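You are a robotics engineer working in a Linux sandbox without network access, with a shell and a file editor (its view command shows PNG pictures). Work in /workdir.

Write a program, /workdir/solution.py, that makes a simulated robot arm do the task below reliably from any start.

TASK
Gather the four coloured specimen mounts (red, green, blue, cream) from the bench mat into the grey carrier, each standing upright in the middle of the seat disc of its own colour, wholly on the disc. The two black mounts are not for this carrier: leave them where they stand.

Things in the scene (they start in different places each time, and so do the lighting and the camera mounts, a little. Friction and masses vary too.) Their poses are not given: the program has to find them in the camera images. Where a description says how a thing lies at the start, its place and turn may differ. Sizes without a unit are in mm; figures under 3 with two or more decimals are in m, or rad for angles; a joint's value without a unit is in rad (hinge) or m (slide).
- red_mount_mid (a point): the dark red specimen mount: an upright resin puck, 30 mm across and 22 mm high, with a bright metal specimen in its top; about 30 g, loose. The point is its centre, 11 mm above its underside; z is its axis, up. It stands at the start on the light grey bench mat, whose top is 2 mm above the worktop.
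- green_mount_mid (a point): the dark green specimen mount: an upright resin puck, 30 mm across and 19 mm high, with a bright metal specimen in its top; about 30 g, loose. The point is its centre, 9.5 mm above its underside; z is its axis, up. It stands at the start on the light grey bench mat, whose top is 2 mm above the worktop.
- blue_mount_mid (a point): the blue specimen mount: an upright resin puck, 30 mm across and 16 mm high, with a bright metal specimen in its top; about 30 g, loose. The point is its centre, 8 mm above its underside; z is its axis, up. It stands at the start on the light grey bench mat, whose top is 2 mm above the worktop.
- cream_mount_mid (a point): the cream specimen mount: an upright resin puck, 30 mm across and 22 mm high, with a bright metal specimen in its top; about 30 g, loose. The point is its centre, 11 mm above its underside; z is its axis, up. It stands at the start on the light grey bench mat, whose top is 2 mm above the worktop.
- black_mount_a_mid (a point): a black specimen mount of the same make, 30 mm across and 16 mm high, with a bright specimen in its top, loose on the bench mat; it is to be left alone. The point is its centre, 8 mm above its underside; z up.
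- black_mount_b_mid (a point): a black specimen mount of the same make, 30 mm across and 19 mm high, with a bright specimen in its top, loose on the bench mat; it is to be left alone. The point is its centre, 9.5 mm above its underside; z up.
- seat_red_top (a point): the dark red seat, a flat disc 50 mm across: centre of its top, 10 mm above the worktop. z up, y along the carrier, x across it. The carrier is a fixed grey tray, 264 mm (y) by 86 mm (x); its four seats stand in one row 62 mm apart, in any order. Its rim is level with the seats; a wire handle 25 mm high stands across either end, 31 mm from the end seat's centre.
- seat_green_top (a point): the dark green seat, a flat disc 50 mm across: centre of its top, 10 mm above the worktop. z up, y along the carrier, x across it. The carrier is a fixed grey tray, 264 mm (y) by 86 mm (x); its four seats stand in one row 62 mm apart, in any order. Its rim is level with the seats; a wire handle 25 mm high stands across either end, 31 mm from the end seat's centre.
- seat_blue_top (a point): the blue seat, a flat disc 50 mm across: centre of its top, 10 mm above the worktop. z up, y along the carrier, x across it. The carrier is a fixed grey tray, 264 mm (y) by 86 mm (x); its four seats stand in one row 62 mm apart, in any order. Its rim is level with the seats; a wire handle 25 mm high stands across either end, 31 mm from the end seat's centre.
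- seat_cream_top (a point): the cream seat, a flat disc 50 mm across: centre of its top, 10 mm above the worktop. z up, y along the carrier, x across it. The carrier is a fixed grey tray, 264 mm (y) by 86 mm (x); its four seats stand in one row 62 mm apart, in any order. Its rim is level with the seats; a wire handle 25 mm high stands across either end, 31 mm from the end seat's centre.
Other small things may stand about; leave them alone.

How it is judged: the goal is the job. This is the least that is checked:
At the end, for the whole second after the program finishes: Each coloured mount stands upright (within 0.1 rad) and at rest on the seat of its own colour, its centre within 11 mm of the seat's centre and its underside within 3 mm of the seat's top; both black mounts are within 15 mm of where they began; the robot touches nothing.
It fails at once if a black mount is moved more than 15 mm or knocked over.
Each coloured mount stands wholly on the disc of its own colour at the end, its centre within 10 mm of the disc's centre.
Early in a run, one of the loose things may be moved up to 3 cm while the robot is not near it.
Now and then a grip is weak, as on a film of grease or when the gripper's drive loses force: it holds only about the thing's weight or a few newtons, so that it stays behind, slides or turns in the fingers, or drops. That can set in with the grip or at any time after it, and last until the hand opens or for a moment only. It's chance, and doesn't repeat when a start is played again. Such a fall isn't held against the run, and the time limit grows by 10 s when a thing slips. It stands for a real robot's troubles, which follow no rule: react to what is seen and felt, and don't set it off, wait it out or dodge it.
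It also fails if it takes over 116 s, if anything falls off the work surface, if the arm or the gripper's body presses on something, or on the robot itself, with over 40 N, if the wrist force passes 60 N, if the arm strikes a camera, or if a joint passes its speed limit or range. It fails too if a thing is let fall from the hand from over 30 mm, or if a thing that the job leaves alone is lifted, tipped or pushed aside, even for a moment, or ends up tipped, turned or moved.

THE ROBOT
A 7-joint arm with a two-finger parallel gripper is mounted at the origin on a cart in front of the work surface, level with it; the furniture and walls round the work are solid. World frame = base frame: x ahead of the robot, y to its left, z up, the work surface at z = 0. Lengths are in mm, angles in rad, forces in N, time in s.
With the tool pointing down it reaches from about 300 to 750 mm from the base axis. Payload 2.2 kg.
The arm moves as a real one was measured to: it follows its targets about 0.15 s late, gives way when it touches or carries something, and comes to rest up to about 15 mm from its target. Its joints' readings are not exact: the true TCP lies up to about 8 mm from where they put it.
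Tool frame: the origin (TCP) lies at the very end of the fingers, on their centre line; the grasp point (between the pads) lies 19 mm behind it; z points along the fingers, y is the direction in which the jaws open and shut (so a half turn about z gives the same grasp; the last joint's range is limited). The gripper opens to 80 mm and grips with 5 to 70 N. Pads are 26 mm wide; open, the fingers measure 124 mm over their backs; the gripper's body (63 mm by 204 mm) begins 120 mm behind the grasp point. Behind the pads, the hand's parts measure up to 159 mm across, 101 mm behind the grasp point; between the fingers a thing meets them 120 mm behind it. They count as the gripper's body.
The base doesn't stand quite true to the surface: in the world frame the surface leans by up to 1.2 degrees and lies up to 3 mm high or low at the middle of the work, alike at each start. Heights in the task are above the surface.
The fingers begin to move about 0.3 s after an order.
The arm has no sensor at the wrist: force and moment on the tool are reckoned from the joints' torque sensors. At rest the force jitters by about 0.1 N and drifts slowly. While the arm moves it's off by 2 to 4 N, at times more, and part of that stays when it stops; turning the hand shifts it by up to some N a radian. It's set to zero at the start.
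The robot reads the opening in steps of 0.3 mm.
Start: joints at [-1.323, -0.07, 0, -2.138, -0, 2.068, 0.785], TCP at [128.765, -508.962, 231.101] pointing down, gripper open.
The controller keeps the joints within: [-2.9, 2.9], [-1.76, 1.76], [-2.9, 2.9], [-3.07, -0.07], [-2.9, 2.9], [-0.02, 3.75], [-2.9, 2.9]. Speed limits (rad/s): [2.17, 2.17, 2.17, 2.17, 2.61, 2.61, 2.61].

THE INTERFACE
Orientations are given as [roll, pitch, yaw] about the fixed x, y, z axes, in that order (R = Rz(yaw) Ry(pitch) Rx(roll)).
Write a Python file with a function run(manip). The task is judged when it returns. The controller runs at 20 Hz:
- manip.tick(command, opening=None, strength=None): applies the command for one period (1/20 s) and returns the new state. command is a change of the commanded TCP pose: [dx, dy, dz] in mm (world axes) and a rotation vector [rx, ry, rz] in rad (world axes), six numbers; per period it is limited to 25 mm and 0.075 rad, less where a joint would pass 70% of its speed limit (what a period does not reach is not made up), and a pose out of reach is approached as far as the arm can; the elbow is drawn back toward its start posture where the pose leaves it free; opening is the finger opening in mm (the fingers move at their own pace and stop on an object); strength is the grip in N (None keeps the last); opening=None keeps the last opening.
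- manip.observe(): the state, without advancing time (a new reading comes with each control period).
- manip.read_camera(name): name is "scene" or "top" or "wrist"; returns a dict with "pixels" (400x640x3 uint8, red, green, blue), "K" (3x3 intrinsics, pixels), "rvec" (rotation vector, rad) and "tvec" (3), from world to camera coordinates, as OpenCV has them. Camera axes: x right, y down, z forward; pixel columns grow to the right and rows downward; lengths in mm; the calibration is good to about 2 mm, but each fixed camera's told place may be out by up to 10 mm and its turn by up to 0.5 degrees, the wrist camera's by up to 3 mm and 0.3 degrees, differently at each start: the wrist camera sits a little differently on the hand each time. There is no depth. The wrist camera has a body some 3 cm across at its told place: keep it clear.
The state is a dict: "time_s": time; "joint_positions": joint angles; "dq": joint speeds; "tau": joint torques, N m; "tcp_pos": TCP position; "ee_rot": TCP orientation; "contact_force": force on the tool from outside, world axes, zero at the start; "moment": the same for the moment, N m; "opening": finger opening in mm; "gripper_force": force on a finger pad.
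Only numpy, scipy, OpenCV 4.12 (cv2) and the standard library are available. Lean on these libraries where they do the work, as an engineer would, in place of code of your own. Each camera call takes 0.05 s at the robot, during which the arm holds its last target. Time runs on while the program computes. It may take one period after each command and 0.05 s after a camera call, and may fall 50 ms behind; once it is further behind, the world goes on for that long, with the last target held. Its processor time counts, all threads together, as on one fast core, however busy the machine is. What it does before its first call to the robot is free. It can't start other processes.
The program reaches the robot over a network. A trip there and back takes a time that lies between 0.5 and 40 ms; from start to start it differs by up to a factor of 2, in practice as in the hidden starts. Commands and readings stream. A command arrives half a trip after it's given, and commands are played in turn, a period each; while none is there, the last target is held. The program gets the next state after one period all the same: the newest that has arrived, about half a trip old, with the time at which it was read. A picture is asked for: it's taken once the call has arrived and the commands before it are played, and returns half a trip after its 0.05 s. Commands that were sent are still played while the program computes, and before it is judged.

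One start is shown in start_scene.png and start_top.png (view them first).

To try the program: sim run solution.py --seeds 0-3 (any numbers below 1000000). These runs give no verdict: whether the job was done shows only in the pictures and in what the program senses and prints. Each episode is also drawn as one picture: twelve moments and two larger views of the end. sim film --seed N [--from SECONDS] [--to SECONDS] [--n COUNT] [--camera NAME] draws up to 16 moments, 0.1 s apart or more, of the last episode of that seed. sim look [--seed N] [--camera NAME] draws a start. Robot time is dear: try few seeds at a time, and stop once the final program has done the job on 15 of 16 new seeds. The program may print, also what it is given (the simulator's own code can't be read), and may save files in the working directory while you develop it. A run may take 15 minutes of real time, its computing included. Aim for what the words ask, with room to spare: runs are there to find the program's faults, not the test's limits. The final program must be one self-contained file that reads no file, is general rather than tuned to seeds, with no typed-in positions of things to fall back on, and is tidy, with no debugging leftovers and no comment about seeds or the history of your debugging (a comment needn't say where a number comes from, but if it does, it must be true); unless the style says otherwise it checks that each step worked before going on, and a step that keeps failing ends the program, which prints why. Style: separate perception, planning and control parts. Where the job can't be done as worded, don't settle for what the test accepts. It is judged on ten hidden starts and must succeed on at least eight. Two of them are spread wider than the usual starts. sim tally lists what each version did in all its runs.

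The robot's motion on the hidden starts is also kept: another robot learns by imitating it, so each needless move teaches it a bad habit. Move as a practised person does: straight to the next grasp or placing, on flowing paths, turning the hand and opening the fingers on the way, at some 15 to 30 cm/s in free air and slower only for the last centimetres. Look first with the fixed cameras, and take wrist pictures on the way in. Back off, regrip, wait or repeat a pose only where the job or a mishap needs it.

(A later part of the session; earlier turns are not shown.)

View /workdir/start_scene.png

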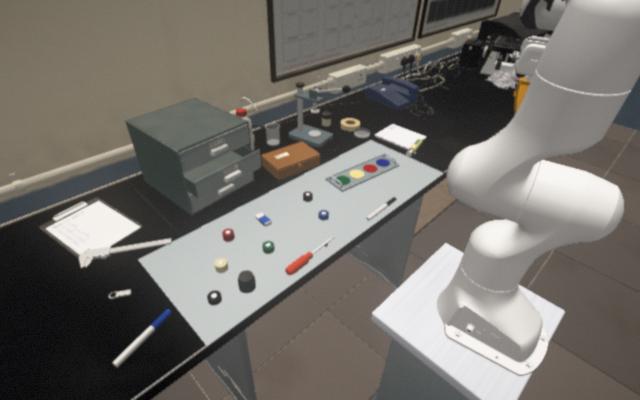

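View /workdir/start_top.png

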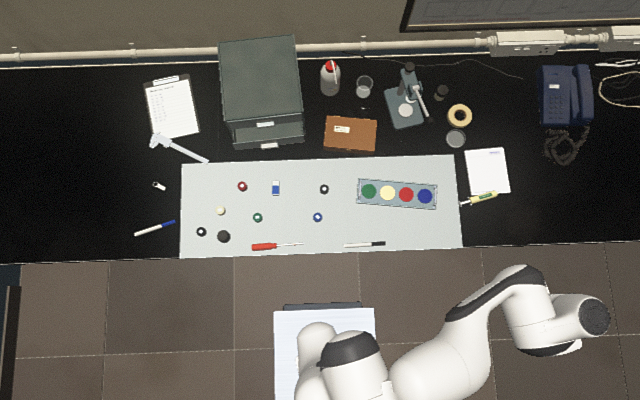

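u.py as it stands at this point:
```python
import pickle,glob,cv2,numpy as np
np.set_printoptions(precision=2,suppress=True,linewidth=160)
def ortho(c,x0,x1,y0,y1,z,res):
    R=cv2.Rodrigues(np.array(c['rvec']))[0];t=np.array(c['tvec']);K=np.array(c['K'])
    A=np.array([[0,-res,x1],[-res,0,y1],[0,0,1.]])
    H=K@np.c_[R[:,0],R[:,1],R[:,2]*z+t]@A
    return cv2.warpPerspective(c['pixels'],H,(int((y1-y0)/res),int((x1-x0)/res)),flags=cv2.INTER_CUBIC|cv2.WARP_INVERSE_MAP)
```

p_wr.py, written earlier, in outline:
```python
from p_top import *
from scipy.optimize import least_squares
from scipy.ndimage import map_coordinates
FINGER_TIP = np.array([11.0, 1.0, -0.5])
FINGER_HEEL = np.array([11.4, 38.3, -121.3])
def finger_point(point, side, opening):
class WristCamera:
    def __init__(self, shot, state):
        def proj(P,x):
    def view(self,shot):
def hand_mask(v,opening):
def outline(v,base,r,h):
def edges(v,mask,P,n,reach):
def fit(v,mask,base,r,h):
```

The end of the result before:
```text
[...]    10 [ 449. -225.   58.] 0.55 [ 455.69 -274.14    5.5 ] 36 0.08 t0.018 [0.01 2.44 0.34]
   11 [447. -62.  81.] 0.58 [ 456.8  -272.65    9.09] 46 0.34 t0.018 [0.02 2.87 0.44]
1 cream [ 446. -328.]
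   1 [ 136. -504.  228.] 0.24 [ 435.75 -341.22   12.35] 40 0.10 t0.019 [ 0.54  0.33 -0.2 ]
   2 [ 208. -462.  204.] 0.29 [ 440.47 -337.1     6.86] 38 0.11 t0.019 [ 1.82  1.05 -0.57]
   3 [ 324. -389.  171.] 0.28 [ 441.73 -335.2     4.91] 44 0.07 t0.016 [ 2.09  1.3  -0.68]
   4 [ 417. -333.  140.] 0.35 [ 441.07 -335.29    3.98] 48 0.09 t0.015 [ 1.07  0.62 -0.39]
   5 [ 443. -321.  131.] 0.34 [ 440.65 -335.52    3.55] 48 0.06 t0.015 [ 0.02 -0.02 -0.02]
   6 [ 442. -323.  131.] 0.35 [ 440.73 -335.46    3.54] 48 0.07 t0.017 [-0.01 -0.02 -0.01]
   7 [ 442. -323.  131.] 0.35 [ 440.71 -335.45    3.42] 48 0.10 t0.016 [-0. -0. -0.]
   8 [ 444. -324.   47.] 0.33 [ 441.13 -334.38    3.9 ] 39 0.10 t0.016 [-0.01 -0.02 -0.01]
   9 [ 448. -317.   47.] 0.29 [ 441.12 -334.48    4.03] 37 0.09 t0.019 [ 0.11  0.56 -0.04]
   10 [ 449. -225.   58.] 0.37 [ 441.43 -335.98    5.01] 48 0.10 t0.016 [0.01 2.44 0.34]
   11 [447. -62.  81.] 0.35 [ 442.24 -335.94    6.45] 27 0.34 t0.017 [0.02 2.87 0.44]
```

```bash
cd /workdir; cat > t_b.py <<'E'
from u import *
from p_wr import *
import p_wr
for gam in (1,2.2):
  obs=[];objs=[]
  for si,f in enumerate(sorted(glob.glob('data/p1*'))):
    L,P,S,M=pickle.load(open(f,'rb'))
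    w=WristCamera(P[-1][2],P[-1][1])
    for seat,D in ((0,M),(1,S)):
      for c in D:
        oi=len(objs);objs.append(np.r_[D[c],0])
        for i,p in list(enumerate(P))[3:39]:
            if i in (5,6,13,14,17,18,19,20,21,22,28,29,33,34,35,36,37):continue
            v=w.view(p[2]);m=hand_mask(v,p[1]['opening']);h=0 if seat else HEIGHT[c];R=25 if seat else 15
            g=find(v,m,c,np.r_[D[c],10 if seat else 2],h,seat)
            if g is None:continue
            v.pixels=255*(v.pixels/255.)**gam
            r=fit(v,m,g[0],R,h)
            if r and r[1]>40 and r[2]<.2:
                O,n=outline(v,r[0],R,h);E,ok=edges(v,m,r[0]+O,n,4)
                obs.append((si,oi,seat*2+(c=='cream'),v,O[ok][::2],n[ok][::2],E[ok][::2]));objs[oi]=r[0]
  def res(x,free):
    x=x.copy();x[:6]*=free
    o=[x[6:12]/.02,x[12:18]/5]
    for si,oi,k,v,O,n,E in obs:
        p=(x[18+3*oi:21+3*oi]+O-v.centre)@v.R.T+x[12+3*si:15+3*si];p=p+np.cross(x[6+3*si:9+3*si],p);q=p[:,:2]/p[:,2:]
        q=q*(1+x[4]*(q**2).sum(1,keepdims=True))*(1+x[5])*v.K[0,0]+v.K[:2,2]
        o.append(((q-E)*n).sum(1)+x[k])
    return np.concatenate(o)
  for free in ([1,1,1,1,0,0],[1,1,1,1,1,0],[1,1,1,1,1,1]):
    r=least_squares(res,np.r_[np.zeros(18),np.ravel(objs)],args=(np.array(free),),loss='soft_l1',f_scale=.3,x_scale='jac',max_nfev=15)
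    print(gam,len(obs),round(r.cost),r.x[:4],r.x[4:6]*100,r.x[6:12]*57,r.x[12:18],'\n   z',r.x[20::3])
E
python3 t_b.py
```

```text
1 94 83 [-0.5  -0.36 -0.1  -0.13] [  -3199.55 -175900.27] [ 0.33  0.75  0.13 -0.05  0.55  0.13] [-4.26  0.69  0.45 -2.64 -1.35  2.45] 
   z [ 1.06  2.05  4.02  6.4   9.28  8.01  7.48  9.06  2.81  7.78  5.47  2.16  9.86 10.31 10.01  9.7 ]
1 94 83 [-0.49 -0.36 -0.1  -0.13] [   -0.11 16737.1 ] [ 0.32  0.73  0.13 -0.04  0.53  0.13] [-4.19  0.72  0.42 -2.58 -1.21  2.18] 
   z [ 1.19  2.14  4.09  6.39  9.31  7.97  7.47  9.01  3.58  7.62  5.28  1.93  9.6  10.09  9.71  9.41]
1 94 81 [-0.51 -0.36 -0.05 -0.07] [-0.2  -0.66] [ 0.3   0.67  0.12 -0.02  0.51  0.12] [-4.37  1.36 -0.05 -2.93 -0.57  1.18] 
   z [ 2.27  3.31  4.99  7.29  9.9   8.54  8.12  9.57  3.56  8.16  5.84  2.52  9.89 10.59  9.84  9.59]
2.2 91 130 [ 0.03 -0.11  0.15 -0.25] [0. 0.] [0.08 0.24 0.18 0.   0.14 0.07] [-0.45  0.09  0.24 -0.45 -0.12 -0.28] 
   z [-1.48 -1.58  2.57  5.13  6.12  6.82  7.22  7.13 -1.89  3.58  2.73 -2.54  5.69  6.14  5.95  6.04]
2.2 91 85 [-0.06 -0.21  0.14 -0.29] [    -0.2  -21756.77] [ 0.33  0.76  0.11 -0.06  0.5   0.12] [-5.02  1.54  1.33 -1.97 -1.78  2.46] 
   z [ 2.03  3.    4.95  6.85  9.44  7.99  7.67  8.91  3.72  7.95  5.67  1.95 10.8  10.23 11.27 10.1 ]
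2.2 91 82 [-0.08 -0.22  0.18 -0.24] [-0.28 -0.7 ] [ 0.31  0.7   0.1  -0.03  0.48  0.11] [-5.1   2.23  0.46 -2.34 -1.17  1.24] 
   z [ 2.8   3.88  5.54  7.44  9.81  8.34  8.1   9.22  4.38  8.38  6.1   2.47 11.09 10.71 11.48 10.25]
```

```bash
cd /workdir; cat > solution.py <<'E'
"""Gather four coloured specimen mounts onto the carrier seats of their own colour.

The overhead camera gives the layout, the wrist camera refines each mount and seat on the
way in, and the mounts are set down by touch. Lengths are in mm, angles in rad.
"""
from collections import deque
from dataclasses import dataclass
from itertools import permutations

import cv2
import numpy as np
from scipy.optimize import least_squares
from scipy.spatial.transform import Rotation

# The things
HEIGHT = {"red": 22.0, "green": 19.0, "blue": 16.0, "cream": 22.0}
MOUNT_R = 15.0
SEAT_R = 25.0
SEAT_PITCH = 62.0
MAT_Z = 2.0
SEAT_Z = 10.0
UP = np.array([0.0, 0.0, 1.0])

# The hand, in the tool frame; a finger's y counts outward from its pad
FINGER_TIP = np.array([11.0, 1.0, -0.5])
FINGER_HEEL = np.array([11.4, 38.3, -121.3])
FINGER_HULL = np.array([[x, y, z] for x in (-14, 13) for y, z in
                        ((-1, 2), (3, 2), (29, -70), (42, -122), (42, -150), (-1, -150))], float)
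HAND_HULL = np.array([[x, y, -139] for x in (-30, 30) for y in (-100, 100)]
                     + [[90, y, -184] for y in (-15, 20)], float)
PAD_HALF_WIDTH = 13.0


class TaskError(Exception):
    """A step keeps failing, so the job cannot go on."""


def unit(vector):
    return vector / max(np.linalg.norm(vector), 1e-9)


def heading(angle):
    return np.array([np.cos(angle), np.sin(angle), 0.0])


def bearing(vector):
    return np.arctan2(vector[1], vector[0])


def finger_points(points, side, opening):
    return points * [1, side, 1] + [0, side * opening / 2, 0]


def hand_rotation(yaw, lean):
    """Tool pointing down, with the hand leaning away from its camera side by `lean`."""
    return Rotation.from_euler("xyz", np.stack(np.broadcast_arrays(np.pi, -lean, yaw), -1))


# ======================================================================================
# Perception
# ======================================================================================

LINEAR_LIGHT = (255 * np.linspace(0, 1, 256) ** 2.2).astype(np.float32)


class View:
    """A picture with its camera pose, and a mask of the pixels that the fingers hide."""

    def __init__(self, shot):
        self.pixels = shot["pixels"]
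        self.K = np.array(shot["K"], float)
        self.R = Rotation.from_rotvec(np.array(shot["rvec"], float)).as_matrix()
        self.centre = -self.R.T @ np.array(shot["tvec"], float)
        self.hidden = np.zeros(self.pixels.shape[:2], np.uint8)

    def project(self, points):
        p = (points - self.centre) @ (self.K @ self.R).T
        return p[..., :2] / p[..., 2:]

    def cover(self, mask, points):
        """Mark the picture of a convex body in `mask`."""
        corners = np.round(self.project(points)).astype(np.int32)
        cv2.fillConvexPoly(mask, cv2.convexHull(corners), 1)


class Plan:
    """A view resampled onto a level plane: rows run along world x, columns along world y."""

    def __init__(self, view, centre, size, step, hidden=None):
        self.step = step
        self.shape = tuple(int(s / step) + 1 for s in size)
        self.corner = centre[:2] - step * (np.array(self.shape) - 1) / 2
        warp = view.K @ view.R @ np.column_stack(
            [[0, step, 0], [step, 0, 0], np.r_[self.corner, centre[2]] - view.centre])
        flags = cv2.INTER_LINEAR | cv2.WARP_INVERSE_MAP
        self.pixels = cv2.warpPerspective(view.pixels, warp, self.shape[::-1], flags=flags)
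        self.seen = cv2.warpPerspective(255 * (view.hidden if hidden is None else hidden), warp,
                                        self.shape[::-1], flags=flags, borderValue=255) == 0

    def place(self, cell):
        return self.corner + self.step * np.asarray(cell)

    def cell(self, place):
        return np.round((place[..., :2] - self.corner) / self.step).astype(int)

    def balanced(self):
        """Colours relative to the mat, the commonest bright thing; unseen cells read as mat."""
        rgb = np.ones(self.pixels.shape, np.float32)
        if self.seen.sum() > 100:
            sample = self.pixels[self.seen][::7].astype(np.float32)
            light = sample.sum(1)
            mat = np.median(sample[light >= np.median(light)], axis=0)
            rgb[self.seen] = self.pixels[self.seen] / np.maximum(mat, 40)
        return rgb

    def disc(self, outer, inner=0.0):
        """Averaging kernel over a disc or ring."""
        n = int(31 / self.step)
        radius = self.step * np.hypot(*np.mgrid[-n:n + 1, -n:n + 1])
        kernel = ((radius >= inner) & (radius <= outer)).astype(np.float32)
        return kernel / kernel.sum()

    def mount_kernel(self):
        """A coloured ring with a colourless specimen in it and no colour round it."""
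        return self.disc(14, 8.5) - self.disc(24, 19) - 0.7 * self.disc(4)

    def seat_kernel(self):
        return self.disc(23) - 0.5 * self.disc(30, 27)

    def best_match(self, values, kernel, allowed=None):
        _, score, _, (column, row) = cv2.minMaxLoc(cv2.filter2D(values, -1, kernel), allowed)
        return self.place((row, column)), score


def tint(rgb, colour):
    """How strongly each pixel shows the colour; zero on anything grey."""
    r, g, b = cv2.split(rgb)
    if colour == "red":
        value = r - np.maximum(g, b)
    elif colour == "green":
        value = np.minimum(g - r, 2 * (g - b))
    elif colour == "blue":
        value = np.minimum(b - r, 2 * (b - g))
    else:
        value = np.minimum(r, g) - b - 3 * np.maximum(np.abs(r - g) - 0.12, 0)
    return np.maximum(value, 0)


def off_mat(rgb):
    """Where something other than the bare mat shows."""
    differs = (np.abs(rgb - 1).max(2) > 0.14).astype(np.uint8)
    return cv2.morphologyEx(differs, cv2.MORPH_OPEN, np.ones((2, 2), np.uint8)) > 0


class Layout:
    """The bench as the overhead camera sees it: mat, seats, mounts and clutter."""

    def __init__(self, view):
        self.plan = Plan(view, np.array([500.0, 0.0, 14.0]), (520, 1200), 2.0)
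        self.mat = self._find_mat()
        self.rgb = self._balance()
        self.far_edge = self.plan.place((np.nonzero(self.mat.sum(1) > 150)[0].max() + 2, 0))[0]
        self.blocked = off_mat(self.rgb) | ~self.mat
        self.seats, self.along = self._find_seats()
        self.mounts = self._find_mounts()

    def _find_mat(self):
        grey = cv2.cvtColor(self.plan.pixels, cv2.COLOR_RGB2GRAY)
        bright = (grey > 0.78 * np.percentile(grey[::4, ::4], 80)).astype(np.uint8)
        bright = cv2.morphologyEx(bright, cv2.MORPH_OPEN, np.ones((11, 11), np.uint8))
        contours, _ = cv2.findContours(bright, cv2.RETR_EXTERNAL, cv2.CHAIN_APPROX_SIMPLE)
        if not contours:
            raise TaskError("the mat is not in the overhead picture")
        box = cv2.boxPoints(cv2.minAreaRect(max(contours, key=cv2.contourArea)))
        mat = cv2.fillConvexPoly(np.zeros_like(grey), np.round(box).astype(np.int32), 1)
        return cv2.erode(mat, np.ones((5, 5), np.uint8)) > 0

    def _balance(self):
        """Divide out the mat's colour and the slow change of light across it."""
        rows, columns = np.array(np.nonzero(self.mat)) / 100
        basis = np.column_stack([np.ones_like(rows), rows, columns, columns ** 2])
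        pixels = self.plan.pixels[self.mat]
        terms, sample = basis[::23], pixels[::23].astype(float)
        bare = np.abs(sample - np.median(sample, 0)).max(1) < 20
        for _ in range(2):
            shading = np.linalg.lstsq(terms[bare], sample[bare], rcond=None)[0]
            bare = np.abs(sample - terms @ shading).max(1) < 9
        rgb = np.ones(self.plan.pixels.shape, np.float32)
        rgb[self.mat] = pixels / (basis @ shading)
        return rgb

    def _find_seats(self):
        """Fit the row to the three strong colours; the pale seat is a bright disc in grey."""
        plan, strong = self.plan, ("red", "green", "blue")
        found = np.array([plan.best_match(tint(self.rgb, c), plan.seat_kernel())[0] for c in strong])
        along = np.linalg.svd(found - found.mean(0))[2][0]
        slots = np.round((found - found[0]) @ along / SEAT_PITCH)
        origin = found.mean(0) - SEAT_PITCH * slots.mean() * along
        misfit = np.abs(origin + SEAT_PITCH * slots[:, None] * along - found).max()
        if misfit > 8 or len(set(slots)) < 3 or np.ptp(slots) > 3:
            raise TaskError("the coloured seats do not form a row in the overhead picture")
        place = lambda slot: origin + SEAT_PITCH * slot * along
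        pale = cv2.filter2D(self.rgb[..., 0], -1, plan.disc(22) - plan.disc(31, 28))
        vacant = [s for s in np.arange(slots.max() - 3, slots.min() + 4) if s not in slots]
        cream = max(vacant, key=lambda s: pale[tuple(plan.cell(place(s)))])
        seats = {c: np.r_[place(s), SEAT_Z] for c, s in zip((*strong, "cream"), (*slots, cream))}
        return seats, np.r_[along, 0.0]

    def _find_mounts(self):
        allowed = self.mat.astype(np.uint8)
        for seat in self.seats.values():
            self._stamp(allowed, seat, 42, 0)
        mounts = {}
        for colour in HEIGHT:
            place, score = self.plan.best_match(tint(self.rgb, colour), self.plan.mount_kernel(), allowed)
            if score < 0.03:
                raise TaskError(f"the {colour} mount is not in the overhead picture")
            mounts[colour] = np.r_[place, MAT_Z]
        return mounts

    def _stamp(self, mask, place, radius, value):
        row, column = self.plan.cell(place)
        cv2.circle(mask, (int(column), int(row)), int(radius / self.plan.step), value, -1)

    def remove(self, colour):
        """Forget the spot where a mount stood at the start."""
        self._stamp(self.blocked.view(np.uint8), self.mounts[colour], 22, 0)


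class Surroundings:
    """What stands round a mount, on a small grid centred on it."""

    SIZE, STEP = 140.0, 2.0

    def __init__(self, layout, place):
        n = int(self.SIZE / self.STEP / 2)
        self.offsets = self.STEP * np.moveaxis(np.mgrid[-n:n + 1, -n:n + 1], 0, -1)
        cells = np.clip(layout.plan.cell(place[:2] + self.offsets), 0, np.array(layout.plan.shape) - 1)
        self.blocked = layout.blocked[cells[..., 0], cells[..., 1]]
        self.blocked &= np.linalg.norm(self.offsets, axis=2) > 22

    def update(self, view, mount):
        hidden = view.hidden.copy()
        view.cover(hidden, Cylinder(mount.centre, mount.axis, mount.radius + 4, mount.height + 6).rims())
        plan = Plan(view, mount.centre, (self.SIZE, self.SIZE), self.STEP, hidden)
        self.blocked[plan.seen] = off_mat(plan.balanced())[plan.seen]

    def points(self):
        return self.offsets[self.blocked & ~(cv2.erode(self.blocked.view(np.uint8), None) > 0)]


class WristCamera:
    """The wrist camera, with its true seat on the hand found from the fingers it sees."""

    def __init__(self, shot, state):
        view = View(shot)
        tool = Rotation.from_euler("xyz", state["ee_rot"]).as_matrix()
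        self.told_R = view.R @ tool
        self.told_centre = tool.T @ (view.centre - state["tcp_pos"])
        self.error = self._calibrate(view, state["opening"])

    def _calibrate(self, view, opening):
        def project(points, error):
            turn = Rotation.from_rotvec(error[3:]).as_matrix()
            p = (points - self.told_centre - error[:3]) @ (view.K @ turn @ self.told_R).T
            return p[..., :2] / p[..., 2:]

        orange = cv2.inRange(cv2.cvtColor(view.pixels, cv2.COLOR_RGB2HSV), (12, 150, 25), (28, 255, 255))
        labels = cv2.connectedComponents(orange)[1]
        model, seen = [], []
        for side, corner, outward in ((-1, FINGER_TIP, (0.5, -1)), (1, FINGER_TIP, (-0.5, -1)),
                                      (1, FINGER_HEEL, (1, 0))):
            u, v = project(finger_points(np.array([11, 12, -85.0]), side, opening), np.zeros(6)).astype(int)
            finger = np.argwhere(labels == labels[v, u])[:, ::-1]
            seen.append(finger[np.argpartition(finger @ outward, -3)[-3:]].mean(0))
            model.append(finger_points(corner, side, opening))
        sigma = np.array([[0.6, 0.6], [0.6, 0.6], [1.0, 2.0]])
        fit = least_squares(lambda e: np.r_[((project(np.array(model), e) - seen) / sigma).ravel(),
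                                            e[:3] / 2, e[3:] / 0.003], np.zeros(6))
        return fit.x if fit.cost < 25 and np.abs(fit.x[:3]).max() < 5 else np.zeros(6)

    def view(self, shot, opening):
        view = View(shot)
        tool = view.R.T @ self.told_R
        tcp = view.centre - tool @ self.told_centre
        view.centre = view.centre + tool @ self.error[:3]
        view.R = Rotation.from_rotvec(self.error[3:]).as_matrix() @ view.R
        for side in (-1, 1):
            view.cover(view.hidden, tcp + finger_points(FINGER_HULL, side, opening) @ tool.T)
        view.hidden = cv2.dilate(view.hidden, None)
        return view


@dataclass
class Cylinder:
    """A mount, or a seat if its height is zero. `support` is the share of its outline seen."""
    centre: np.ndarray
    axis: np.ndarray
    radius: float
    height: float
    support: float = 0.0

    @property
    def lying(self):
        return abs(self.axis[2]) < 0.5

    @property
    def foot(self):
        return self.centre - UP * (self.radius if self.lying else self.height / 2)

    def rims(self):
        first = unit(np.cross(self.axis, UP if self.lying else [1.0, 0.0, 0.0]))
        angles = np.linspace(0, 2 * np.pi, 48, endpoint=False)[:, None]
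        ring = self.radius * (np.cos(angles) * first + np.sin(angles) * np.cross(self.axis, first))
        return self.centre + np.vstack([ring - self.axis * self.height / 2, ring + self.axis * self.height / 2])

    def outline(self, view, count=48):
        """Evenly spread points of the silhouette, with their outward normals in the picture."""
        rims = self.rims()
        pixels = view.project(rims)
        hull = cv2.convexHull(pixels.astype(np.float32), returnPoints=False).ravel()
        loop = np.r_[hull, hull[0]]
        sides = np.diff(pixels[loop], axis=0)
        length = np.r_[0, np.cumsum(np.linalg.norm(sides, axis=1))]
        at = (np.arange(count) + 0.5) * length[-1] / count
        points = np.column_stack([np.interp(at, length, rims[loop, k]) for k in range(3)])
        normals = sides[np.searchsorted(length, at) - 1] @ [[0, -1], [1, 0]]
        return points, normals / np.linalg.norm(normals, axis=1, keepdims=True)


def find_edges(view, pixels, normals, reach):
    """The outermost clear colour step along each normal, and whether there is one."""
    steps = np.arange(-reach, reach + 0.1, 0.5)
    grid = (pixels[:, None] + steps[:, None] * normals[:, None]).astype(np.float32)
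    profile = LINEAR_LIGHT[cv2.remap(view.pixels, grid, None, cv2.INTER_LINEAR)]
    hidden = cv2.remap(view.hidden, grid, None, cv2.INTER_NEAREST, borderValue=1).any(1)
    slope = np.linalg.norm(profile[:, 2:] - profile[:, :-2], axis=2)
    strongest = slope.max(1, keepdims=True)
    peak = np.zeros(slope.shape, bool)
    peak[:, 1:-1] = slope[:, 1:-1] >= np.maximum(np.maximum(slope[:, 2:], slope[:, :-2]), 0.4 * strongest)
    outermost = slope.shape[1] - 1 - np.argmax(peak[:, ::-1], axis=1)
    weight = slope * (np.abs(np.arange(slope.shape[1]) - outermost[:, None]) <= 3)
    weight = np.maximum(weight - 0.4 * weight.max(1, keepdims=True), 0) + 1e-9
    offset = weight @ steps[1:-1] / weight.sum(1)
    return pixels + offset[:, None] * normals, peak.any(1) & ~hidden & (strongest[:, 0] > 3.5)


def fit_outline(view, guess):
    """Move a cylinder of known size until its silhouette lies on the picture's edges."""
    body = guess
    for reach in (6, 4, 3):
        points, normals = body.outline(view)
        edges, found = find_edges(view, view.project(points), normals, reach)
        if found.sum() < 16:
            return guess
        arms, edges, normals = points[found] - body.centre, edges[found], normals[found]
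        swing = np.cross(UP, arms) * body.lying / body.radius

        def misfit(x):
            gaps = ((view.project(body.centre + x[:3] + arms + x[3] * swing) - edges) * normals).sum(1)
            return np.r_[gaps, 0.02 * x[2:]]

        fit = least_squares(misfit, np.zeros(4), loss="soft_l1", f_scale=0.2, max_nfev=12, ftol=1e-3)
        axis = Rotation.from_rotvec(UP * fit.x[3] / body.radius).apply(body.axis)
        support = np.sum(np.abs(fit.fun[:-2]) < 0.7) / len(points)
        body = Cylinder(body.centre + fit.x[:3], axis, body.radius, body.height, support)
    return body


def standing_mount(colour, foot):
    return Cylinder(foot + UP * HEIGHT[colour] / 2, UP, MOUNT_R, HEIGHT[colour])


def see_mount(view, colour, foot, reach):
    """The upright mount within about `reach` of where it is expected, or None."""
    plan = Plan(view, foot + UP * HEIGHT[colour], (2 * reach + 40,) * 2, 1.5)
    place, score = plan.best_match(tint(plan.balanced(), colour), plan.mount_kernel())
    if score < 0.03:
        return None
    mount = fit_outline(view, standing_mount(colour, np.r_[place, foot[2]]))
    return mount if mount.support > 0.6 and abs(mount.foot[2] - foot[2]) < 25 else None


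def see_seat(view, colour, top):
    """Centre of the seat's top near where it is expected, or None."""
    plan = Plan(view, top, (130, 130), 1.5)
    place, score = plan.best_match(tint(plan.balanced(), colour), plan.seat_kernel())
    if score < 0.03:
        return None
    seat = fit_outline(view, Cylinder(np.r_[place, top[2]], UP, SEAT_R, 0.0))
    return seat.centre if seat.support > 0.6 and abs(seat.centre[2] - top[2]) < 25 else None


def see_specimen(view, colour, foot):
    """Where the specimen shows in the top of a mount standing near `foot`, or None."""
    plan = Plan(view, foot + UP * HEIGHT[colour], (100, 100), 1.0)
    values = tint(plan.balanced(), colour)
    ring = cv2.filter2D(values, -1, plan.disc(13, 9))
    core = cv2.filter2D(np.where(plan.seen, values, 1).astype(np.float32), -1, plan.disc(3.5))
    cells = np.moveaxis(np.indices(plan.shape), 0, -1)
    near = np.linalg.norm(plan.place(cells) - foot[:2], axis=2) < 14
    contrast = np.where(near, ring - core, -1)
    best = np.unravel_index(contrast.argmax(), plan.shape)
    if contrast[best] < max(0.03, 0.6 * ring[best]):
        return None
    return np.r_[plan.place(cells[contrast > 0.85 * contrast[best]].mean(0)), foot[2]]


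# ======================================================================================
# Planning
# ======================================================================================

WIDE, NARROW = 47.0, 39.0       # jaw openings round a mount
GRASP_HEIGHT = 6.0              # fingertips above the mount's underside
FAR_LEAN = 0.2                  # keeps the hand off the furniture behind the mat
MAX_OVERHANG = 25.0             # of the hand, past the mat's far edge
YAWS = np.arange(-np.pi, 1.5 * np.pi, np.pi / 36)


@dataclass
class Stance:
    """How the hand is held at a grasp or a placing."""
    yaw: float
    lean: float
    opening: float


def plan_order(start, mounts, seats):
    """The order of colours with the shortest way."""
    def length(order):
        stops = [start] + [p for c in order for p in (mounts[c], seats[c])]
        return np.linalg.norm(np.diff(np.array(stops)[:, :2], axis=0), axis=1).sum()
    return list(min(permutations(mounts), key=length))


def wrist_twist(yaw, place):
    """The last joint's angle with the hand pointing down over a place."""
    return np.pi / 4 + bearing(place) - yaw


@dataclass
class Site:
    """A place for the hand, with the obstacle points round it (relative to it)."""
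    place: np.ndarray
    obstacles: np.ndarray
    finger_thickness: float
    room_behind: float

    def clearance(self, yaws, opening):
        """Least gap between the open fingers and the obstacles, for each yaw."""
        cos, sin = np.cos(yaws)[:, None], np.sin(yaws)[:, None]
        x, y = self.obstacles.T
        across = np.abs(x * cos + y * sin) - PAD_HALF_WIDTH
        outward = np.abs(y * cos - x * sin) - opening / 2 - self.finger_thickness
        gap = np.hypot(np.maximum(across, 0), np.maximum(outward, 0)) + np.minimum(np.maximum(across, outward), 0)
        return gap.min(1, initial=50.0)

    def costs(self, lean):
        """For each of YAWS, the cost of the better opening, and that opening."""
        crowding = np.array([(np.maximum(13 - self.clearance(YAWS, opening), 0) / 5) ** 2 + extra
                             for opening, extra in ((WIDE, 0.0), (NARROW, 1.5))])
        overhang = (hand_rotation(YAWS, lean).as_matrix()[:, 0] @ HAND_HULL.T).max(1) - self.room_behind
        cost = crowding.min(0) + (np.maximum(overhang - MAX_OVERHANG, 0) / 5) ** 2
        cost[np.abs(wrist_twist(YAWS, self.place)) > 2.6] = np.inf
        return cost, np.where(crowding.argmin(0) == 0, WIDE, NARROW)


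def carrier_obstacles(layout, colour, occupied):
    """Handles and seated mounts, relative to a seat."""
    seat = layout.seats[colour]
    middle = np.mean(list(layout.seats.values()), axis=0)
    across = np.linspace(-35, 35, 29)[:, None] * np.cross(UP, layout.along)
    points = [middle + end * (2 * SEAT_PITCH - 2) * layout.along + across for end in (-1, 1)]
    points += [standing_mount(c, layout.seats[c]).rims()[:48:2] for c in occupied]
    return (np.vstack(points) - seat)[:, :2]


def plan_stances(twist, pick, drop):
    """Stances for a grasp and its placing: clear of things, with little turning of the wrist."""
    pick_twist, drop_twist = wrist_twist(YAWS, pick.place), wrist_twist(YAWS, drop.place)
    turning = 0.5 * ((pick_twist - twist)[:, None] ** 2 + (pick_twist[:, None] - drop_twist) ** 2)
    options = []
    for lean, extra in ((0.0, 0.0), (FAR_LEAN, 1.5)):
        (pick_cost, pick_opening), (drop_cost, drop_opening) = pick.costs(lean), drop.costs(lean)
        total = extra + turning + pick_cost[:, None] + drop_cost
        i, j = np.unravel_index(total.argmin(), total.shape)
        options.append((total[i, j], Stance(YAWS[i], lean, pick_opening[i]), Stance(YAWS[j], lean, drop_opening[j])))
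    return min(options, key=lambda option: option[0])[1:]


# ======================================================================================
# Control
# ======================================================================================

PERIOD = 0.05
SPEED, ACCELERATION = 280.0, 800.0
TURN_SPEED, TURN_ACCELERATION = 1.2, 4.0
TOUCH_SPEED = 25.0
GRIP_FORCE = 30.0
LAG_WEIGHTS = np.array([0.0, 0.0, 0.18, 0.35, 0.31, 0.16])      # the arm's answer to past commands
FUNNEL = ([2.0, 5.0, 10.0, 25.0, 70.0], [0.0, 22.0, 38.0, 50.0, 60.0])      # height kept by distance to go


def pursue(velocity, offset, speed, acceleration, gain=8.0):
    """Next velocity of a motion that speeds up, cruises and comes softly to rest at `offset`."""
    knee = 0.8 * acceleration / gain
    braking = np.sqrt(1.6 * acceleration * np.linalg.norm(offset) + knee ** 2) - knee
    change = unit(offset) * min(speed, braking) - velocity
    return velocity + unit(change) * min(np.linalg.norm(change), acceleration * PERIOD)


class Arm:
    """Streams a smooth reference pose and cancels the arm's sag and friction offset."""

    def __init__(self, manip):
        self.manip = manip
        self.state = manip.observe()
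        self.reference = self.position.copy()
        self.attitude = np.array([self.state["ee_rot"][2], 0.0])
        self.velocity, self.turn_rate, self.offset = np.zeros(3), np.zeros(2), np.zeros(3)
        self.commands = deque([self.position] * len(LAG_WEIGHTS), len(LAG_WEIGHTS))
        self.commanded_rotation = hand_rotation(*self.attitude)
        self.drift = np.zeros(3)
        self.jaws = None
        self.start_move()

    @property
    def position(self):
        return np.array(self.state["tcp_pos"], float)

    @property
    def rotation(self):
        return Rotation.from_euler("xyz", self.state["ee_rot"])

    @property
    def time(self):
        return self.state["time_s"]

    @property
    def opening(self):
        return self.state["opening"]

    @property
    def lift_force(self):
        return self.state["contact_force"][2]

    @property
    def twist(self):
        return wrist_twist(self.attitude[0], self.reference)

    def step(self, in_contact=False):
        """Advance the reference by one period. In contact the height offset is left alone."""
        self.reference = self.reference + self.velocity * PERIOD
        self.attitude = self.attitude + self.turn_rate * PERIOD
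        command, rotation = self.reference - self.offset, hand_rotation(*self.attitude)
        change = np.r_[command - self.commands[0], (rotation * self.commanded_rotation.inv()).as_rotvec()]
        before = self.time
        self.state = self.manip.tick(change, opening=self.jaws, strength=GRIP_FORCE)
        skipped = int(np.clip(round((self.time - before) / PERIOD) - 1, 0, len(LAG_WEIGHTS)))
        self.commands.extendleft([self.commands[0]] * skipped + [command])
        self.commanded_rotation = rotation
        self.drift = self.position - LAG_WEIGHTS @ np.array(self.commands) - self.offset
        gain = 0.3 / (1 + (np.linalg.norm(self.velocity[:2]) / 80) ** 2) * np.array([1, 1, not in_contact])
        gain[2] /= 1 + (self.velocity[2] / 40) ** 2
        self.offset = np.clip(self.offset + gain * self.drift, -20, 20)

    def hold(self, in_contact=False):
        """One period of coming to rest."""
        self.velocity = pursue(self.velocity, np.zeros(3), 0.0, ACCELERATION)
        self.turn_rate = pursue(self.turn_rate, np.zeros(2), 0.0, TURN_ACCELERATION)
        self.step(in_contact)

    def start_move(self):
        self.origin = self.reference.copy()
        self.rising = True

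    def distance(self, goal):
        return np.linalg.norm((goal - self.reference)[:2])

    def fly(self, goal, stance, floor=0.0, sink_speed=SPEED, in_contact=False):
        """One period of an arch that rises clear, crosses over and comes straight down on `goal`.

        The hand stays at least `floor` above the goal, and sinks only as it comes into line.
        """
        to_go, to_turn = self.distance(goal), np.array([stance.yaw, stance.lean]) - self.attitude
        span = np.linalg.norm((goal - self.origin)[:2])
        misfit = to_go + 25 * np.linalg.norm(to_turn)
        misfit = max(misfit, np.linalg.norm(self.drift[:2]) - 1.5)
        height = goal[2] + max(np.interp(misfit, *FUNNEL), floor)
        if span > 100:
            height = max(height, goal[2] + (self.origin[2] - goal[2]) * min(to_go / span, 1))
        risen = self.reference[2] - self.origin[2]
        self.rising &= height - self.reference[2] > 8
        pace = np.clip((risen - 15) / 35, 0, 1) ** 2 if self.rising else 1.0

        turn_speed = np.clip(1.2 * np.linalg.norm(to_turn) / (to_go / SPEED + 0.15), 0.2, TURN_SPEED)
        self.turn_rate = pursue(self.turn_rate, to_turn, pace * turn_speed, TURN_ACCELERATION)
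        climb = np.array([height - self.reference[2]])
        self.velocity = np.r_[
            pursue(self.velocity[:2], (goal - self.reference)[:2], pace * SPEED, ACCELERATION),
            pursue(self.velocity[2:], climb, 180.0 if climb[0] > 0 else min(sink_speed, 150.0), ACCELERATION)]
        self.step(in_contact)

    def settle_here(self):
        """Stop sinking at once and take the load off the contact."""
        self.reference[2] = self.position[2] - 0.5
        self.velocity = np.zeros(3)

    def set_jaws(self, opening, done, in_contact=False):
        """Move the fingers with the arm at rest until `done()`, or until they have had their time."""
        self.jaws, deadline = opening, self.time + 1.5
        while self.time < deadline and not done():
            self.hold(in_contact)


# ======================================================================================
# The job
# ======================================================================================

MOVE_TIMEOUT = 9.0
MAX_ATTEMPTS = 4
SEAT_TOLERANCE = 7.0


class Mishap(Exception):
    """A step did not work; the mount has to be looked for near `place`."""

    def __init__(self, reason, place):
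        super().__init__(reason)
        self.place = place


class Job:
    def __init__(self, manip):
        self.manip = manip
        self.layout = Layout(View(manip.read_camera("top")))
        self.camera = WristCamera(manip.read_camera("wrist"), manip.observe())
        self.arm = Arm(manip)
        self.shift = np.zeros(3)        # from the overhead camera's places to the arm's
        self.seated = []
        self.unchecked = None

    def run(self):
        for colour in plan_order(self.arm.position, self.layout.mounts, self.layout.seats):
            self.transfer(colour)
        goal = self.arm.reference + 70 * UP
        self.arm.start_move()
        stance = Stance(*self.arm.attitude, 47)
        for _ in range(16):
            self.arm.fly(goal, stance)
        self.look()

    def look(self):
        return self.camera.view(self.manip.read_camera("wrist"), self.arm.opening)

    def site(self, place, obstacles, finger_thickness):
        return Site(place, obstacles, finger_thickness, self.layout.far_edge - place[0])

    def transfer(self, colour):
        layout = self.layout
        start = layout.mounts[colour]
        around = Surroundings(layout, start)
        drop = self.site(layout.seats[colour], carrier_obstacles(layout, colour, self.seated), 8.0)
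        mount, release = self.approach(colour, start + self.shift, around, start, drop)
        held = self.grasp(mount)
        layout.remove(colour)
        seat = self.place(colour, held, release)
        self.seated.append(colour)
        self.unchecked = (colour, seat)

    def approach(self, colour, foot, around, start, drop):
        arm = self.arm
        stance, release = plan_stances(arm.twist, self.site(start, around.points(), 12.0), drop)
        print(colour, stance, release)
        arm.start_move()
        marks = [m for m in (150, 45, 12) if m < arm.distance(foot)] or [12]
        mount, confirmed, misses, deadline = None, False, 0, arm.time + MOVE_TIMEOUT
        while True:
            goal = foot + GRASP_HEIGHT * UP
            arm.fly(goal, stance, floor=0.0 if confirmed else 45.0)
            if not arm.rising:
                arm.jaws = stance.opening
            if self.unchecked and arm.position[2] - arm.origin[2] > 22:
                c, seat = self.unchecked
                s = see_specimen(self.look(), c, seat)
                print("  check", c, None if s is None else s - seat)
                self.unchecked = None
            elif marks and arm.distance(goal) < marks[0]:
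                marks.pop(0)
                view = self.look()
                seen = see_mount(view, colour, foot, 25 if mount else 55)
                print("  look", round(arm.time, 2), arm.position.round(1), seen)
                if seen:
                    mount, foot = seen, seen.foot
                    confirmed = arm.distance(foot) < 60
                    around.update(view, mount)
                    pick = self.site(start, around.points(), 12.0)
                    print("    clear", pick.clearance(np.array([stance.yaw]), stance.opening))
                    if pick.clearance(np.array([stance.yaw]), stance.opening)[0] < 4:
                        stance, release = plan_stances(arm.twist, pick, drop)
                        print(colour, stance, release)
                if not marks and not confirmed:
                    misses += 1
                    marks = [12]
                    if misses > 5:
                        raise Mishap("it is not where it was", foot)
            if confirmed and np.linalg.norm(goal - arm.reference) < 2.5 and arm.position[2] - goal[2] < 12:
                self.goal, self.stance = goal, stance
                return mount, release
            if arm.time > deadline:
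                raise Mishap("the hand did not get to it", foot)

    def grasp(self, mount):
        arm = self.arm
        arm.jaws, deadline = 0.0, arm.time + 1.5
        while arm.time < deadline and arm.state["gripper_force"] < 0.5 * GRIP_FORCE and arm.opening > 24:
            arm.fly(self.goal, self.stance, in_contact=arm.opening < 34)
        held = arm.rotation.inv().apply(mount.foot - arm.position)
        print("  grasp", round(arm.time, 2), held.round(1), arm.opening)
        held[1] = 0.0
        return held

    def place(self, colour, held, stance):
        arm = self.arm
        seat = self.layout.seats[colour] + self.shift
        arm.start_move()
        marks = [m for m in (170, 80, 25) if m < arm.distance(seat)] or [25]
        forces = deque(maxlen=8)
        deadline = arm.time + MOVE_TIMEOUT
        while True:
            goal = seat - hand_rotation(stance.yaw, stance.lean).apply(held)
            above = arm.reference[2] - goal[2]
            near = above < 12 and arm.distance(goal) < 8
            arm.fly(goal - 7 * UP, stance, floor=0.0, sink_speed=TOUCH_SPEED + 9 * max(above - 3, 0), in_contact=near)
            if arm.opening < 24:
                raise Mishap("it slipped from the fingers", arm.position)
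            if marks and arm.distance(goal) < marks[0]:
                marks.pop(0)
                seen = see_seat(self.look(), colour, seat)
                print("  seat", round(arm.time, 2), arm.position.round(1), seen)
                if seen is not None:
                    seat = seen
                    self.shift = seat - self.layout.seats[colour]
            if arm.distance(goal) < 8 and above < 25:
                if arm.lift_force > np.median(forces) + 4 or above < -6:
                    break
            else:
                forces.append(arm.lift_force)
            if arm.time > deadline:
                raise Mishap("the hand did not get to the seat", arm.position)
        print("  touch", round(arm.time, 2), (arm.position - goal).round(1), round(above, 1), arm.lift_force - np.median(forces))
        arm.settle_here()
        arm.set_jaws(stance.opening, lambda: arm.opening > 2 * MOUNT_R + 2, True)
        return seat


def run(manip):
    try:
        Job(manip).run()
    except (TaskError, Mishap) as error:
        print("Stopped:", error)
E
cat > harness_tail.py <<'E'

import pickle as _pk
_run = run
class _Rec:
    def __init__(s, m): s.m=m; s.L=[]; s.P=[]
    def observe(s): return s.m.observe()
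    def tick(s, c, opening=None, strength=None):
        st=s.m.tick(c,opening=opening,strength=strength); s.L.append((np.array(c),opening,st)); return st
    def read_camera(s,n):
        c=s.m.read_camera(n); s.P.append((n,s.m.observe(),c)); return c
def run(m):
    np.set_printoptions(precision=2,suppress=True,linewidth=200)
    r=_Rec(m)
    try:
        _run(r)
        for _ in range(12): r.tick(np.zeros(6))
        r.read_camera('wrist'); r.read_camera('scene')
    finally:
        k=int(r.P[0][2]['pixels'].sum())%100000
        print('log',k); _pk.dump((r.L,r.P),open('/workdir/data/r_%d.pkl'%k,'wb'))
E
cat > dev.sh <<'E'
#!/bin/bash
cd /workdir; cat solution.py $2 harness_tail.py > dev.py; sim run dev.py --seeds $1
E
chmod +x dev.sh
python3 - <<'E'
from u import *
from solution import *
import time
for f in sorted(glob.glob('data/p1*')):
    L,P,S,M=pickle.load(open(f,'rb'))
    t=time.process_time();l=Layout(View(P[0][2]));print(time.process_time()-t,l.seats,l.mounts,l.far_edge)
    w=WristCamera(P[-1][2],P[-1][1])
    for i in (4,7,8):
        t=time.process_time();print(see_seat(w.view(P[i][2],50),'cream',l.seats['cream']),time.process_time()-t)
    for c,I in (('cream',(11,15,23)),('green',(26,30,38))):
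      for i in I:
        t=time.process_time();v=w.view(P[i][2],50);m=see_mount(v,c,l.mounts[c],55);a=Surroundings(l,l.mounts[c]);p0=len(a.points());a.update(v,m);print(m.foot,m.support,see_specimen(v,c,m.foot),p0,len(a.points()),time.process_time()-t)
      t=time.process_time();print(plan_stances(.8,Site(l.mounts[c],a.points(),12,l.far_edge-l.mounts[c][0]),Site(l.seats[c],carrier_obstacles(l,c,[]),8,l.far_edge-l.seats[c][0])),time.process_time()-t)
    if f.endswith('614.pkl'):
        v=w.view(P[8][2],50)
        for r,h in ((17,30),(18,35),(18,40),(19,35),(19,40),(20,40),(18,45)):
            d=v.R.T@np.linalg.inv(v.K)@[110,210,1];c=v.centre+d*(h/2-v.centre[2])/d[2]
            print(r,h,fit_outline(v,Cylinder(c,UP,r,h)))
E
```

```text
0.120797241 {'red': array([527.92, -35.28,  10.  ]), 'green': array([ 514.42, -158.54,   10.  ]), 'blue': array([ 507.67, -220.18,   10.  ]), 'cream': array([521.17, -96.91,  10.  ])} {'red': array([422., 148.,   2.]), 'green': array([434., 230.,   2.]), 'blue': array([552., 216.,   2.]), 'cream': array([622., 294.,   2.])} 642.0
[ 524.41 -103.12    2.56] 0.013334989999999936
[ 523.77 -103.42    2.68] 0.012473979999999996
[ 524.03 -101.94    4.73] 0.012837455000000109
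[622.72 292.24   1.14] 1.0 [622.47 291.99   1.14] 90 98 0.021473258000000106
[622.59 290.99   3.98] 1.0 [622.59 290.99   3.98] 90 100 0.019670034999999864
[621.92 291.59   3.91] 1.0 [621.83 291.59   3.91] 90 104 0.01928545599999998
(Stance(yaw=np.float64(-3.552713678800501e-15), lean=0.2, opening=np.float64(47.0)), Stance(yaw=np.float64(-0.6108652381980182), lean=0.2, opening=np.float64(47.0))) 0.003427574999999905
Traceback (most recent call last):
  File "<stdin>", line 12, in <module>
  File "/workdir/solution.py", line 244, in update
    view.cover(hidden, Cylinder(mount.centre, mount.axis, mount.radius + 4, mount.height + 6).rims())
                                ^^^^^^^^^^^^
AttributeError: 'NoneType' object has no attribute 'centre'
```

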